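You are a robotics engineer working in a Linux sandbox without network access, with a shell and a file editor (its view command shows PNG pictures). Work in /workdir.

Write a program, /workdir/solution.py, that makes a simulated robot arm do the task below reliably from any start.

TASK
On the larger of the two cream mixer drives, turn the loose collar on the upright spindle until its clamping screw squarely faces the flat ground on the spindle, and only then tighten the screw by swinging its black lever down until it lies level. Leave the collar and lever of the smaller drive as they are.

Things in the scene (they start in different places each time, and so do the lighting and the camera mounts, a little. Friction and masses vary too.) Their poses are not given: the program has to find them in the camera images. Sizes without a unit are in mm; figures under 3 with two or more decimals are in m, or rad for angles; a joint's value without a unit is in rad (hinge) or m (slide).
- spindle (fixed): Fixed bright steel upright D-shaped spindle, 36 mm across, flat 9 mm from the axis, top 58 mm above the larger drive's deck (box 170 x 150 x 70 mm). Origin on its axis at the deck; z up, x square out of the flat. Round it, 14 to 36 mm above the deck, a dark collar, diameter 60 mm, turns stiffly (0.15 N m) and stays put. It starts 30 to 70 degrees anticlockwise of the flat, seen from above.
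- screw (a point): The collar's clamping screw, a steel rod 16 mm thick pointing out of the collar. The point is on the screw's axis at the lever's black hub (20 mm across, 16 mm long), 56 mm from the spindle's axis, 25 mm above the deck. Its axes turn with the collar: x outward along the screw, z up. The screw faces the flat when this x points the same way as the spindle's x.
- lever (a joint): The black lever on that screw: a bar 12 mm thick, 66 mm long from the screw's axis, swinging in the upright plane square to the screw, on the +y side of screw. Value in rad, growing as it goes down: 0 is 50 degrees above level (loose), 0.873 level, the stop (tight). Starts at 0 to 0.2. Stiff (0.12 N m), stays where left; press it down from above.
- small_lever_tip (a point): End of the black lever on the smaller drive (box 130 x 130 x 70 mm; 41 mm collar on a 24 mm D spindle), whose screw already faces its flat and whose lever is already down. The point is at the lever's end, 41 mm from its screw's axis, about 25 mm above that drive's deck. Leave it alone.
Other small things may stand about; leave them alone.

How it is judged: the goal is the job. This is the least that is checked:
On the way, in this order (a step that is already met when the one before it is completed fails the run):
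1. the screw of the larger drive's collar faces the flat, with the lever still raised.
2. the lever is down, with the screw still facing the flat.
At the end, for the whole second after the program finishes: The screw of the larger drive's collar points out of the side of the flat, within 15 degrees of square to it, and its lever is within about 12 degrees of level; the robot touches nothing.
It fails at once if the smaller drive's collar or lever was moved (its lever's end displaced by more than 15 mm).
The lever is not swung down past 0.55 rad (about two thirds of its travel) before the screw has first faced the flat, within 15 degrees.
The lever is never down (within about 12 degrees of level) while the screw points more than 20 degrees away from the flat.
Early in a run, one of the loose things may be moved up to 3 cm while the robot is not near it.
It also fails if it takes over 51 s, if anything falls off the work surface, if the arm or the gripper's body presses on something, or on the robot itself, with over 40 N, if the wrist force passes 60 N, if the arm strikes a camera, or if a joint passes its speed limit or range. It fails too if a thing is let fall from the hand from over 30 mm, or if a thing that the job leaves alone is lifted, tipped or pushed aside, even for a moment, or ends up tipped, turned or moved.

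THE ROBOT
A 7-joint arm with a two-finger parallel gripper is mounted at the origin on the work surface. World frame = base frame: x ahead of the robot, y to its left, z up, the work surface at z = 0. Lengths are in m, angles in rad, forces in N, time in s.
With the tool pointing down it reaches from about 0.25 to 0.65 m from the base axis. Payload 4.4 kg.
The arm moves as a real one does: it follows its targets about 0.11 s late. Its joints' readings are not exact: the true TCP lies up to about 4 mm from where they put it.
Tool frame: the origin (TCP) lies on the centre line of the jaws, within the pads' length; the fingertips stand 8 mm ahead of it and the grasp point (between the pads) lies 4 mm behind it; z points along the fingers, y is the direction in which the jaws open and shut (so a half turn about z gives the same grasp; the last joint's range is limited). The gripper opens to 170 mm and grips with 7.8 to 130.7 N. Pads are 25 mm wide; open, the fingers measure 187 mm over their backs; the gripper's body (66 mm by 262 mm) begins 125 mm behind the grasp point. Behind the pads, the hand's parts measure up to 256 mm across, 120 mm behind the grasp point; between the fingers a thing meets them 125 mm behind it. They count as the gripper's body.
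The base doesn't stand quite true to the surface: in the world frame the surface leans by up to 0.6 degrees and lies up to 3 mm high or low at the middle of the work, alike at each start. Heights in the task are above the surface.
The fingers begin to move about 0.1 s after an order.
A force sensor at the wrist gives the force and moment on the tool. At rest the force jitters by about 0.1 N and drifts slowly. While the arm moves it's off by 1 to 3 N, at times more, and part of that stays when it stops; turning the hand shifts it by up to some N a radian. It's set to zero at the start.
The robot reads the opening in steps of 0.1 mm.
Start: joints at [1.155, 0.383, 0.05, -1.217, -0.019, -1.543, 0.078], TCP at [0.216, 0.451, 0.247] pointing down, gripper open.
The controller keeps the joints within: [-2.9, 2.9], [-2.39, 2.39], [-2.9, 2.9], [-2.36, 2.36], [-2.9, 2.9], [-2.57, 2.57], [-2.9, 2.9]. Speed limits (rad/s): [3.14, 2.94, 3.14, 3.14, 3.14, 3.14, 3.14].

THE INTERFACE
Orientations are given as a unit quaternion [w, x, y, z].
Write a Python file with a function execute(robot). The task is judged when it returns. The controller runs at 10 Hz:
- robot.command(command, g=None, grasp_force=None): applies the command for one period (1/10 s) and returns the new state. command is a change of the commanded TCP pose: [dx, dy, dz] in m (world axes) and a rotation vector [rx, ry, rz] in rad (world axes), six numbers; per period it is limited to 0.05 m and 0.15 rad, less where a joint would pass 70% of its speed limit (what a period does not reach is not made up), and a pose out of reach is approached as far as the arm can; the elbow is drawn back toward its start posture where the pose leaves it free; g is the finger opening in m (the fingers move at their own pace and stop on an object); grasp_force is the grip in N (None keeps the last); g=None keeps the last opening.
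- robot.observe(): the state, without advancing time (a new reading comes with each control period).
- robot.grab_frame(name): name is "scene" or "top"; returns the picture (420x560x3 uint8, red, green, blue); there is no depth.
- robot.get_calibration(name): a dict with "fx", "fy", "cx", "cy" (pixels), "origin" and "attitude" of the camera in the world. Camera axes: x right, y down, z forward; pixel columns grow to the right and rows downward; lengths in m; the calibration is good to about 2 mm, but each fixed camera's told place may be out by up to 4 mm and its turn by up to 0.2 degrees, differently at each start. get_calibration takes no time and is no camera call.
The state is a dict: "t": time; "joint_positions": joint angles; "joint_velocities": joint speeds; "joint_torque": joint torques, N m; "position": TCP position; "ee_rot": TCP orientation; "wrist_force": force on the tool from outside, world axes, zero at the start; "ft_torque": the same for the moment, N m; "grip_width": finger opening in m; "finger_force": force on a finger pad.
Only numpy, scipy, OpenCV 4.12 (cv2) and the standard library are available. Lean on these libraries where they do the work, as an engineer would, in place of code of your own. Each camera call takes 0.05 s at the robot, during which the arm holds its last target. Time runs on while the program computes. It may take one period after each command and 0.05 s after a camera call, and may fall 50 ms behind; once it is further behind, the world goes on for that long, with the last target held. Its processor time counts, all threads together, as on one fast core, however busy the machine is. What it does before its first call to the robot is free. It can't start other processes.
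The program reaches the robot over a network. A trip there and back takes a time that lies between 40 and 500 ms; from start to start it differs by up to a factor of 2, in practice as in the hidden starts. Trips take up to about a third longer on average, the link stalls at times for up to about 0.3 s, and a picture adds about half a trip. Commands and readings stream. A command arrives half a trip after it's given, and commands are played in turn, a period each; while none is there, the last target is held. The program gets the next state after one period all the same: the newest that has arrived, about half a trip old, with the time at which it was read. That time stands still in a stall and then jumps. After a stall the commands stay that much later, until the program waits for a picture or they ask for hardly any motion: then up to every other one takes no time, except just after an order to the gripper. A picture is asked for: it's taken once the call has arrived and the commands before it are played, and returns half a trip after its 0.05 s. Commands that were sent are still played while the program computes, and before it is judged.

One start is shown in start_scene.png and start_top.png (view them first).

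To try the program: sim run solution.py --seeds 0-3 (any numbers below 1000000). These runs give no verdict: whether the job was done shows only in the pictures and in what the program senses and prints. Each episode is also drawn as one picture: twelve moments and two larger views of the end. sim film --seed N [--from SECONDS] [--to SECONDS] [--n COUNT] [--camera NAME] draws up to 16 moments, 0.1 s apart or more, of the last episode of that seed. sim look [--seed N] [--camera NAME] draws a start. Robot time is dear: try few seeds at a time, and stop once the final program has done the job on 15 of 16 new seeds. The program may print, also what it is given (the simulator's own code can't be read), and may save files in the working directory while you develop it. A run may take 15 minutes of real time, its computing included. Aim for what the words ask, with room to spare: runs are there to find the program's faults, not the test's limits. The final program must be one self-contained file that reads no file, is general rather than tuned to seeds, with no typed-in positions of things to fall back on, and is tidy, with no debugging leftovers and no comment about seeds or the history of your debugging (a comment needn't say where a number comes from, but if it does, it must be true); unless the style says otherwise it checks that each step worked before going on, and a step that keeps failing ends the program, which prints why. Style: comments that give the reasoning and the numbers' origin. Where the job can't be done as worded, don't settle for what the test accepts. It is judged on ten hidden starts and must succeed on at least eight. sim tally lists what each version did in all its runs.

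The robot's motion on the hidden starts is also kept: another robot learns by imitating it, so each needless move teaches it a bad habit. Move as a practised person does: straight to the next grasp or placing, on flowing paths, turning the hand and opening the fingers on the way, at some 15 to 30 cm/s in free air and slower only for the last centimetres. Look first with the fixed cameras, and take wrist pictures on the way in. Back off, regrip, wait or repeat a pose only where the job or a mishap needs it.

View /workdir/start_scene.png

View /workdir/start_top.png

```bash
cd /workdir; ls -la; sim --help; sim run --help; sim look --help; sim film --help; nproc; python3 -V; python3 -c "import matplotlib, PIL"
```

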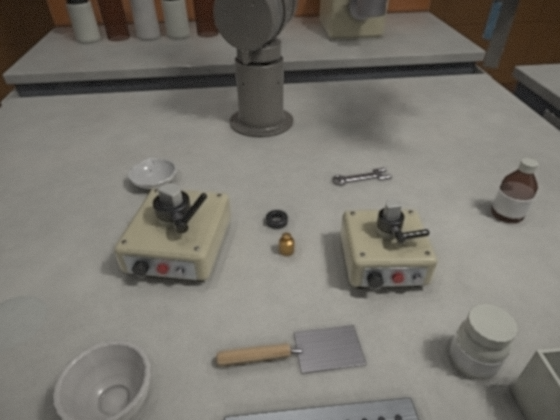

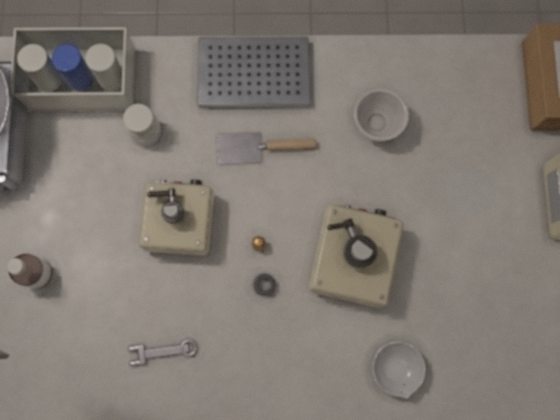

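```text
total 536
drwxr-xr-x  3 agent agent   4096 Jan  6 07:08 .
drwxr-xr-x 23 root  root    4096 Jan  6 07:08 ..
drwxr-xr-x  2 agent agent   4096 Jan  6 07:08 pics
-rw-r--r--  1 agent agent 274271 Jan  1  1970 start_scene.png
-rw-r--r--  1 agent agent 260396 Jan  1  1970 start_top.png
usage: sim [-h] {run,look,film,tally} ...

positional arguments:
  {run,look,film,tally}

options:
  -h, --help            show this help message and exit
usage: sim run [-h] [--seeds SEEDS] [--film] program

positional arguments:
  program

options:
  -h, --help     show this help message and exit
  --seeds SEEDS
  --film
usage: sim look [-h] [--seed SEED] [--camera CAMERA]

options:
  -h, --help       show this help message and exit
  --seed SEED
  --camera CAMERA
usage: sim film [-h] [--seed SEED] [--from START] [--to STOP] [--n N]
                [--camera CAMERA]

options:
  -h, --help       show this help message and exit
  --seed SEED
  --from START
  --to STOP
  --n N
  --camera CAMERA
4
Python 3.13.15
Traceback (most recent call last):
  File "<string>", line 1, in <module>
    import matplotlib, PIL
ModuleNotFoundError: No module named 'matplotlib'
```

```bash
cd /workdir; mkdir -p data; sim look --seed 1; ls pics; cat > cap.py <<'E'
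import numpy as np, pickle, time, os
def execute(robot):
    s=robot.observe(); print(s)
    d={'state':s}
    for n in ('top','scene'):
        d[n]=[robot.grab_frame(n) for _ in range(3)]
        d[n+'_cal']=robot.get_calibration(n); print(d[n+'_cal'])
    print(robot.observe()['t'])
    k=len(os.listdir('/workdir/data'))
    pickle.dump(d,open('/workdir/data/c%d_%d.pkl'%(k,int(d['top'][0].sum())%10000),'wb'))
E
sim run cap.py --seeds 0-1; ls data pics
```

```text
picture: /workdir/pics/look_1.png
look_1.png
seed 0: ran (2.02 s)
  peaks (forces smoothed over 0.04 s; joint_speed as a share of its limit): {'wrist_N': 0.03, 'joint_speed': 0.0}
  printed:
    {'t': 0.0, 'joint_positions': array([ 1.15469806,  0.38330468,  0.05018843, -1.21732889, -0.0185997 ,
           -1.5426256 ,  0.07782289]), 'joint_velocities': array([-3.44782269e-03, -1.47665825e-03, -2.70345416e-03, -1.13503460e-05,
            1.77845461e-03,  5.06887639e-03,  7.93250623e-04]), 'joint_torque': array([-3.04908621e-01, -3.48386217e+01, -1.87287726e+00,  2.09301405e+01,
           -1.64109100e+00, -4.18421339e-02,  1.60925862e-02]), 'position': array([0.21587957, 0.45070021, 0.2459767 ]), 'ee_rot': array([ 2.96796299e-04,  8.46197832e-01,  5.32868508e-01, -5.42327644e-04]), 'wrist_force': array([0., 0., 0.]), 'ft_torque': array([-0.00172107, -0.00111325, -0.00258876]), 'finger_force': 0.0, 'grip_width': 0.170065}
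    {'fx': 639.643607383773, 'fy': 639.643607383773, 'cx': 272.0228476878967, 'cy': 218.97172020603142, 'origin': array([ 0.28656214, -0.01506122,  1.26089824]), 'attitude': array([-0.07835483,  0.7109134 , -0.69487206,  0.07493655])}
    {'fx': 414.81529773757296, 'fy': 414.81529773757296, 'cx': 279.0324471436415, 'cy': 216.0564848513818, 'origin': array([ 1.03352107, -0.08374937,  0.49595584]), 'attitude': array([-0.34408855,  0.66969414,  0.58870679, -0.29417198])}
    0.7083
seed 1: ran (2.15 s)
  peaks (forces smoothed over 0.04 s; joint_speed as a share of its limit): {'wrist_N': 0.03, 'joint_speed': 0.0}
  printed:
    {'t': 0.0, 'joint_positions': array([ 1.15471277,  0.38331816,  0.05016792, -1.21734353, -0.01859554,
           -1.5425867 ,  0.07779382]), 'joint_velocities': array([-0.00294941, -0.00021086,  0.00379935,  0.00293726,  0.0022063 ,
            0.00248171,  0.00176974]), 'joint_torque': array([-3.02554459e-01, -3.48211045e+01, -1.86445611e+00,  2.09509928e+01,
           -1.62548691e+00, -3.51143035e-02,  1.58183140e-02]), 'position': array([0.21588276, 0.45070694, 0.2459655 ]), 'ee_rot': array([ 2.94820551e-04,  8.46191200e-01,  5.32879047e-01, -5.37288519e-04]), 'wrist_force': array([0., 0., 0.]), 'ft_torque': array([ 0.00255461, -0.00584484,  0.00172925]), 'finger_force': 0.0, 'grip_width': 0.170065}
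    {'fx': 639.643607383773, 'fy': 639.643607383773, 'cx': 272.0228476878967, 'cy': 218.97172020603142, 'origin': array([0.28827901, 0.00496081, 1.24448392]), 'attitude': array([ 0.07667777, -0.66286528,  0.74031784, -0.0816066 ])}
    {'fx': 414.81529773757296, 'fy': 414.81529773757296, 'cx': 279.0324471436415, 'cy': 216.0564848513818, 'origin': array([ 1.01682414, -0.06360068,  0.49855085]), 'attitude': array([-0.31685805,  0.67696392,  0.59862805, -0.28803695])}
    0.825
2 run
data:
c0_6694.pkl
c1_9438.pkl

pics:
look_1.png
```

```bash
cd /workdir; sim run cap.py --seeds 2-9 | grep -E "^seed"; ls -tr data; cat > v.py <<'E'
import pickle,glob,cv2,numpy as np
fs=sorted(glob.glob('data/c*.pkl'),key=lambda f:int(f.split('/c')[1].split('_')[0]))
D=[pickle.load(open(f,'rb')) for f in fs]
for n in ('top','scene'):
    im=[d[n][0] for d in D[:9]]
    cv2.imwrite('pics/all_%s.png'%n,np.vstack([np.hstack(im[i:i+3]) for i in (0,3,6)])[...,::-1])
print(np.std(np.array(D[0]['top'],float),axis=0).mean())
E
python3 v.py
```

View /workdir/pics/all_top.png

View /workdir/pics/all_scene.png

View /workdir/pics/look_1.png

```text
seed 2: ran (2.1 s)
seed 3: ran (2.05 s)
seed 4: ran (2.08 s)
seed 5: ran (2.17 s)
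seed 6: ran (2.04 s)
seed 7: ran (2.01 s)
seed 8: ran (2.05 s)
seed 9: ran (2.07 s)
c0_6694.pkl
c1_9438.pkl
c2_6968.pkl
c3_886.pkl
c4_580.pkl
c5_4131.pkl
c6_1547.pkl
c7_2366.pkl
c8_5414.pkl
c9_6667.pkl
0.9871909761427989
```

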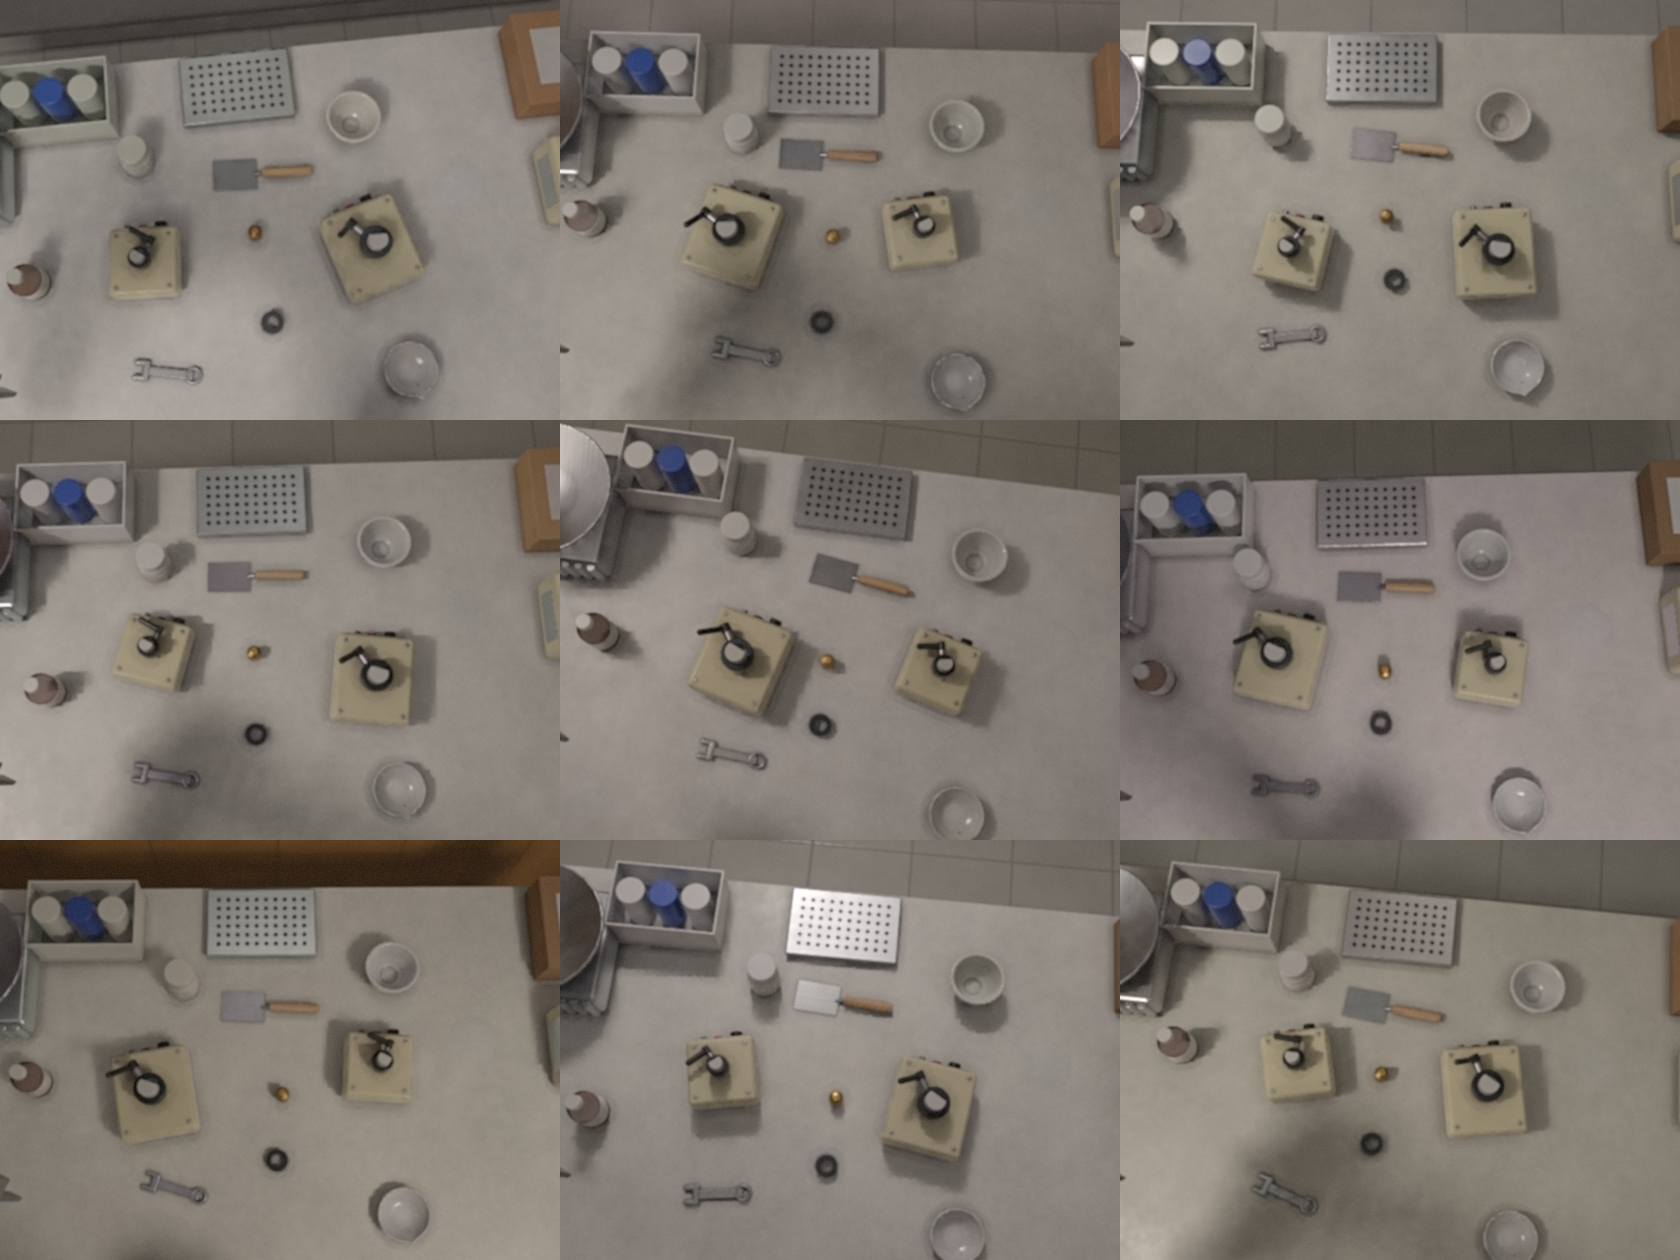

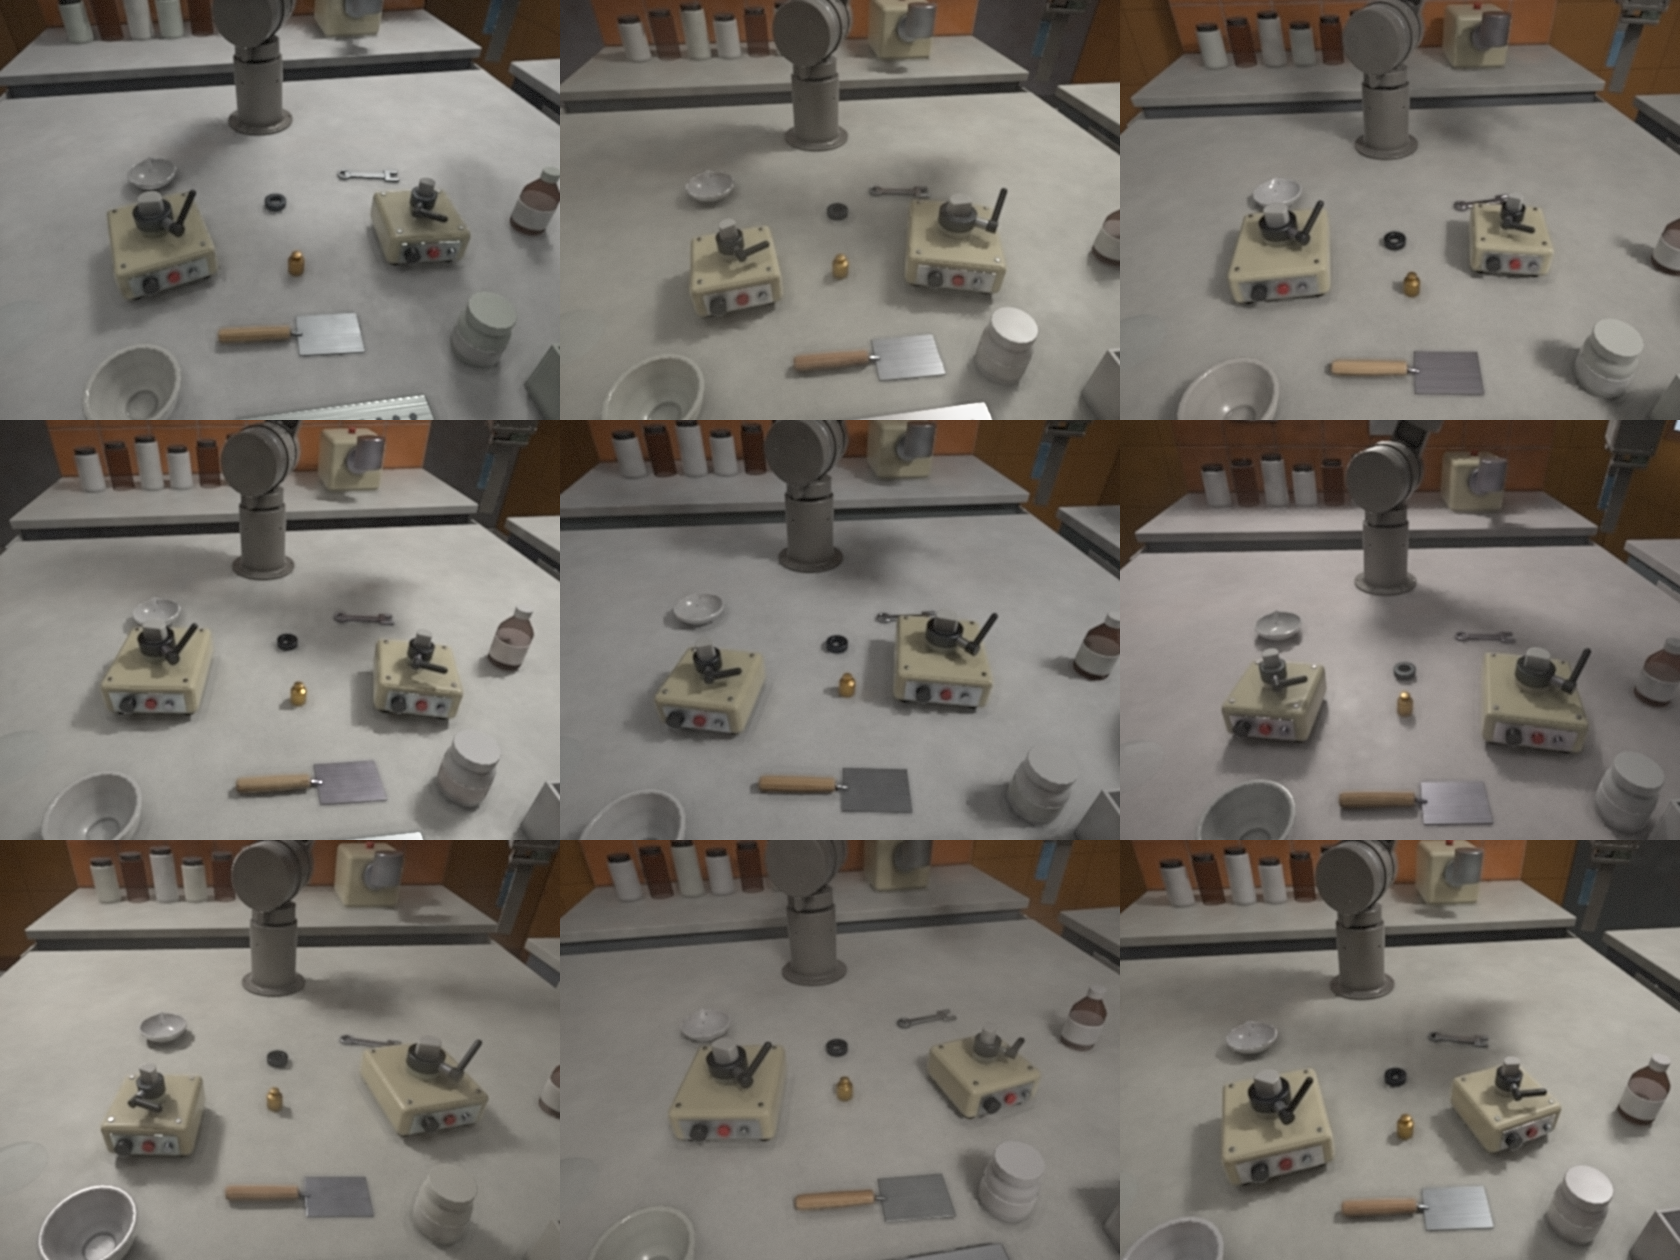

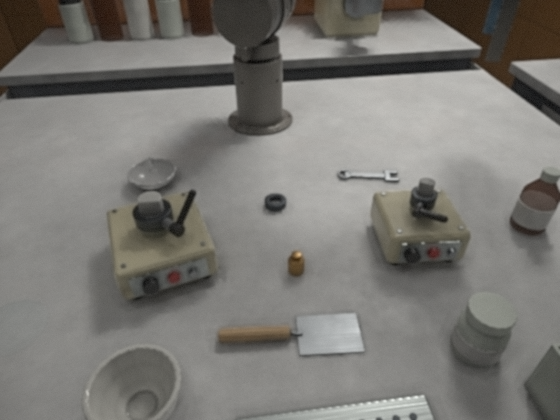

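```bash
cd /workdir; cat > common.py <<'E'
import pickle,glob,cv2,numpy as np
from scipy.spatial.transform import Rotation as R
def load():
    fs=sorted(glob.glob('data/c*.pkl'),key=lambda f:int(f.split('/c')[1].split('_')[0]))
    return [pickle.load(open(f,'rb')) for f in fs]
def rot(c): q=c['attitude']; return R.from_quat([q[1],q[2],q[3],q[0]]).as_matrix()
def proj(c,P):
    p=(np.asarray(P)-c['origin'])@rot(c); return np.stack([c['fx']*p[...,0]/p[...,2]+c['cx'],c['fy']*p[...,1]/p[...,2]+c['cy']],-1)
def back(c,uv,z):
    d=rot(c)@np.array([(uv[0]-c['cx'])/c['fx'],(uv[1]-c['cy'])/c['fy'],1]); return c['origin']+d*(z-c['origin'][2])/d[2]
E
cat > v2.py <<'E'
from common import *
D=load()
uv=[(376,240),(168,228),(379,247),(377,254),(177,233),(156,231),(149,247),(373,261),(367,244)]
T=[];S=[]
for d,u in zip(D,uv):
    P=back(d['top_cal'],u,.106); print(P)
    for n,L in (('top',T),('scene',S)):
        c=proj(d[n+'_cal'],P).round().astype(int)
        im=np.mean(d[n],0)[c[1]-40:c[1]+40,c[0]-45:c[0]+55]
        L.append(cv2.resize(np.clip(im*1.4,0,255).astype('u1'),None,fx=6,fy=6,interpolation=cv2.INTER_CUBIC))
for n,im in (('top',T),('scene',S)):
    cv2.imwrite('pics/z_%s.png'%n,np.vstack([np.hstack(im[i:i+3]) for i in (0,3,6)])[...,::-1])
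E
python3 v2.py
```

View /workdir/pics/z_top.png

View /workdir/pics/z_scene.png

```text
[ 0.48754784 -0.20025033  0.106     ]
[0.51999275 0.18490469 0.106     ]
[ 0.47181353 -0.20839596  0.106     ]
[ 0.46507328 -0.2077821   0.106     ]
[0.48733371 0.18685078 0.106     ]
[0.5457663  0.19904413 0.106     ]
[0.49061349 0.22572867 0.106     ]
[ 0.48784284 -0.17807583  0.106     ]
[ 0.52898153 -0.17137289  0.106     ]
```

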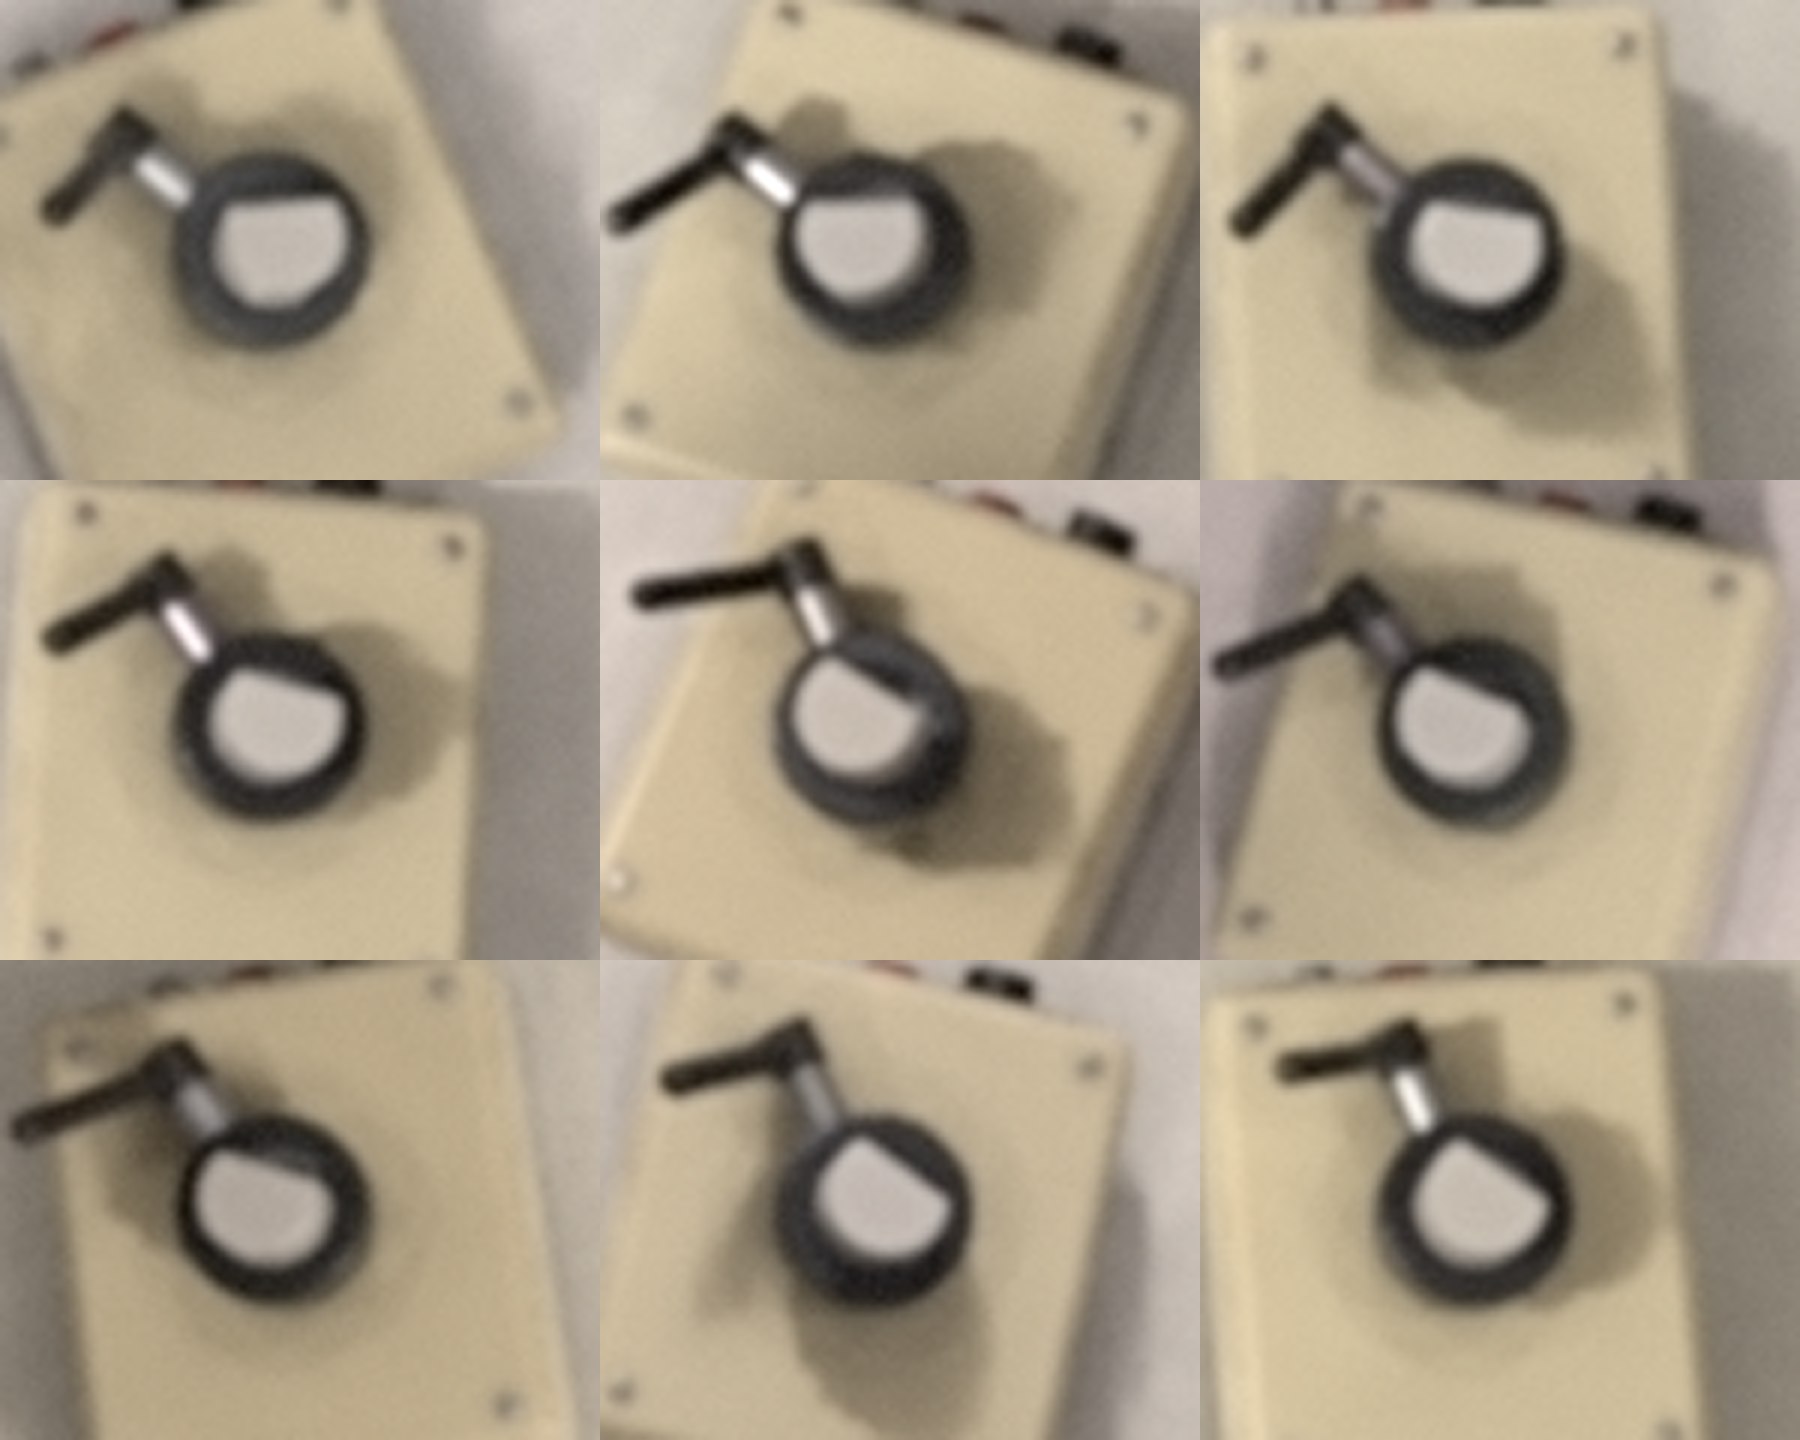

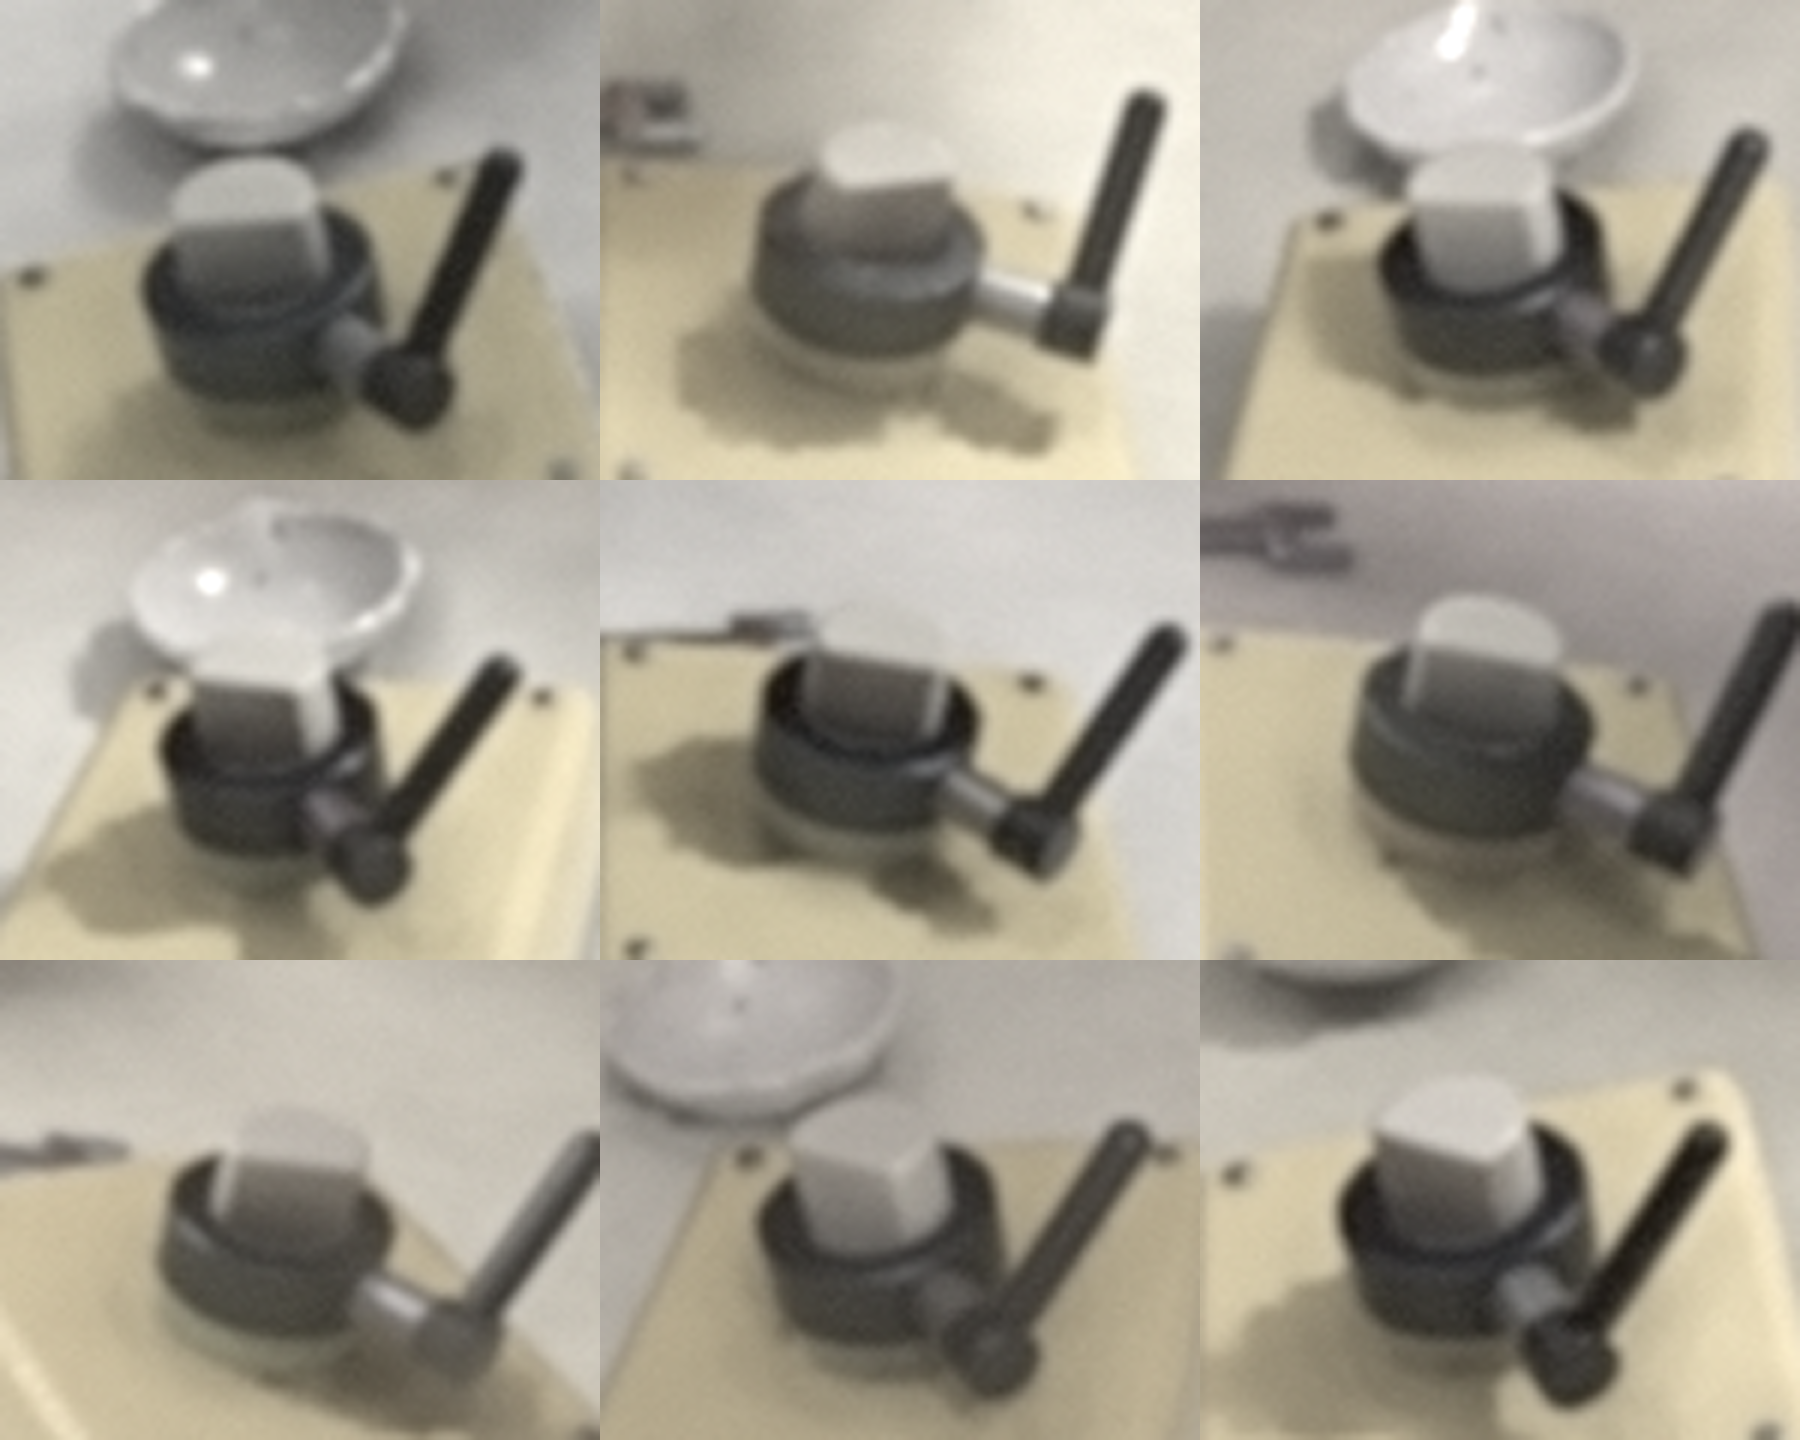

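```bash
cd /workdir; cat > vis.py <<'E'
import cv2
import numpy as np
from scipy.ndimage import map_coordinates
from scipy.optimize import least_squares
from scipy.spatial.transform import Rotation

# Geometry from the task description, in m; heights are above the drive's deck.
DECK_HEIGHT = 0.070
SPINDLE_RADIUS, FLAT_OFFSET, SPINDLE_TOP = 0.018, 0.009, 0.058
COLLAR_RADIUS, COLLAR_BOTTOM, COLLAR_TOP = 0.030, 0.014, 0.036
SCREW_HEIGHT, SCREW_RADIUS = 0.025, 0.008
HUB_REACH, HUB_RADIUS, HUB_LENGTH = 0.056, 0.010, 0.016
LEVER_LENGTH, LEVER_RADIUS = 0.066, 0.006
LEVER_LOOSE = np.radians(50)

UP = np.array([0.0, 0.0, 1.0])


class Failure(Exception):
    """A step did not work and cannot be put right."""


def heading(angle):
    return np.array([np.cos(angle), np.sin(angle), 0.0])


def wrap(angle):
    return (angle + np.pi) % (2 * np.pi) - np.pi


def unit(v):
    return v / np.linalg.norm(v, axis=-1, keepdims=True)


class View:
    """One picture with its camera's calibration."""

    def __init__(self, robot, name):
        self.rgb = robot.grab_frame(name).astype(np.float32)
        self.grey = cv2.GaussianBlur(self.rgb.mean(axis=2), (0, 0), 0.6)
        cal = robot.get_calibration(name)
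        self.name = name
        self.origin = np.asarray(cal["origin"])
        self.axes = Rotation.from_quat(np.roll(cal["attitude"], -1)).as_matrix()
        self.focal = np.array([cal["fx"], cal["fy"]])
        self.centre = np.array([cal["cx"], cal["cy"]])

    def project(self, points):
        p = (points - self.origin) @ self.axes
        return self.focal * p[..., :2] / p[..., 2:] + self.centre

    def on_plane(self, pixel, z):
        ray = self.axes @ np.append((pixel - self.centre) / self.focal, 1.0)
        return self.origin + ray * (z - self.origin[2]) / ray[2]

    def sample(self, pixels):
        return map_coordinates(self.grey, [pixels[..., 1], pixels[..., 0]], order=1, mode="nearest")
E
cat > t1.py <<'E'
from common import *
D=load()
d=D[0]
im=d['top'][0].astype(float)
for k,d in enumerate(D):
    im=cv2.GaussianBlur(d['top'][0].astype('f4'),(0,0),1)
    y=np.log((im[...,1]+1)/(im[...,2]+1)); y-=np.median(y)
    D[k]['y']=np.clip(y*500+50,0,255).astype('u1')
im=[d['y'] for d in D]
cv2.imwrite('pics/y.png',np.vstack([np.hstack(im[i:i+3]) for i in (0,3,6)]))
E
python3 t1.py; python3 -c "import scipy,numpy;print(scipy.__version__,numpy.__version__)"
```

View /workdir/pics/y.png

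```text
1.16.1 2.3.5
```

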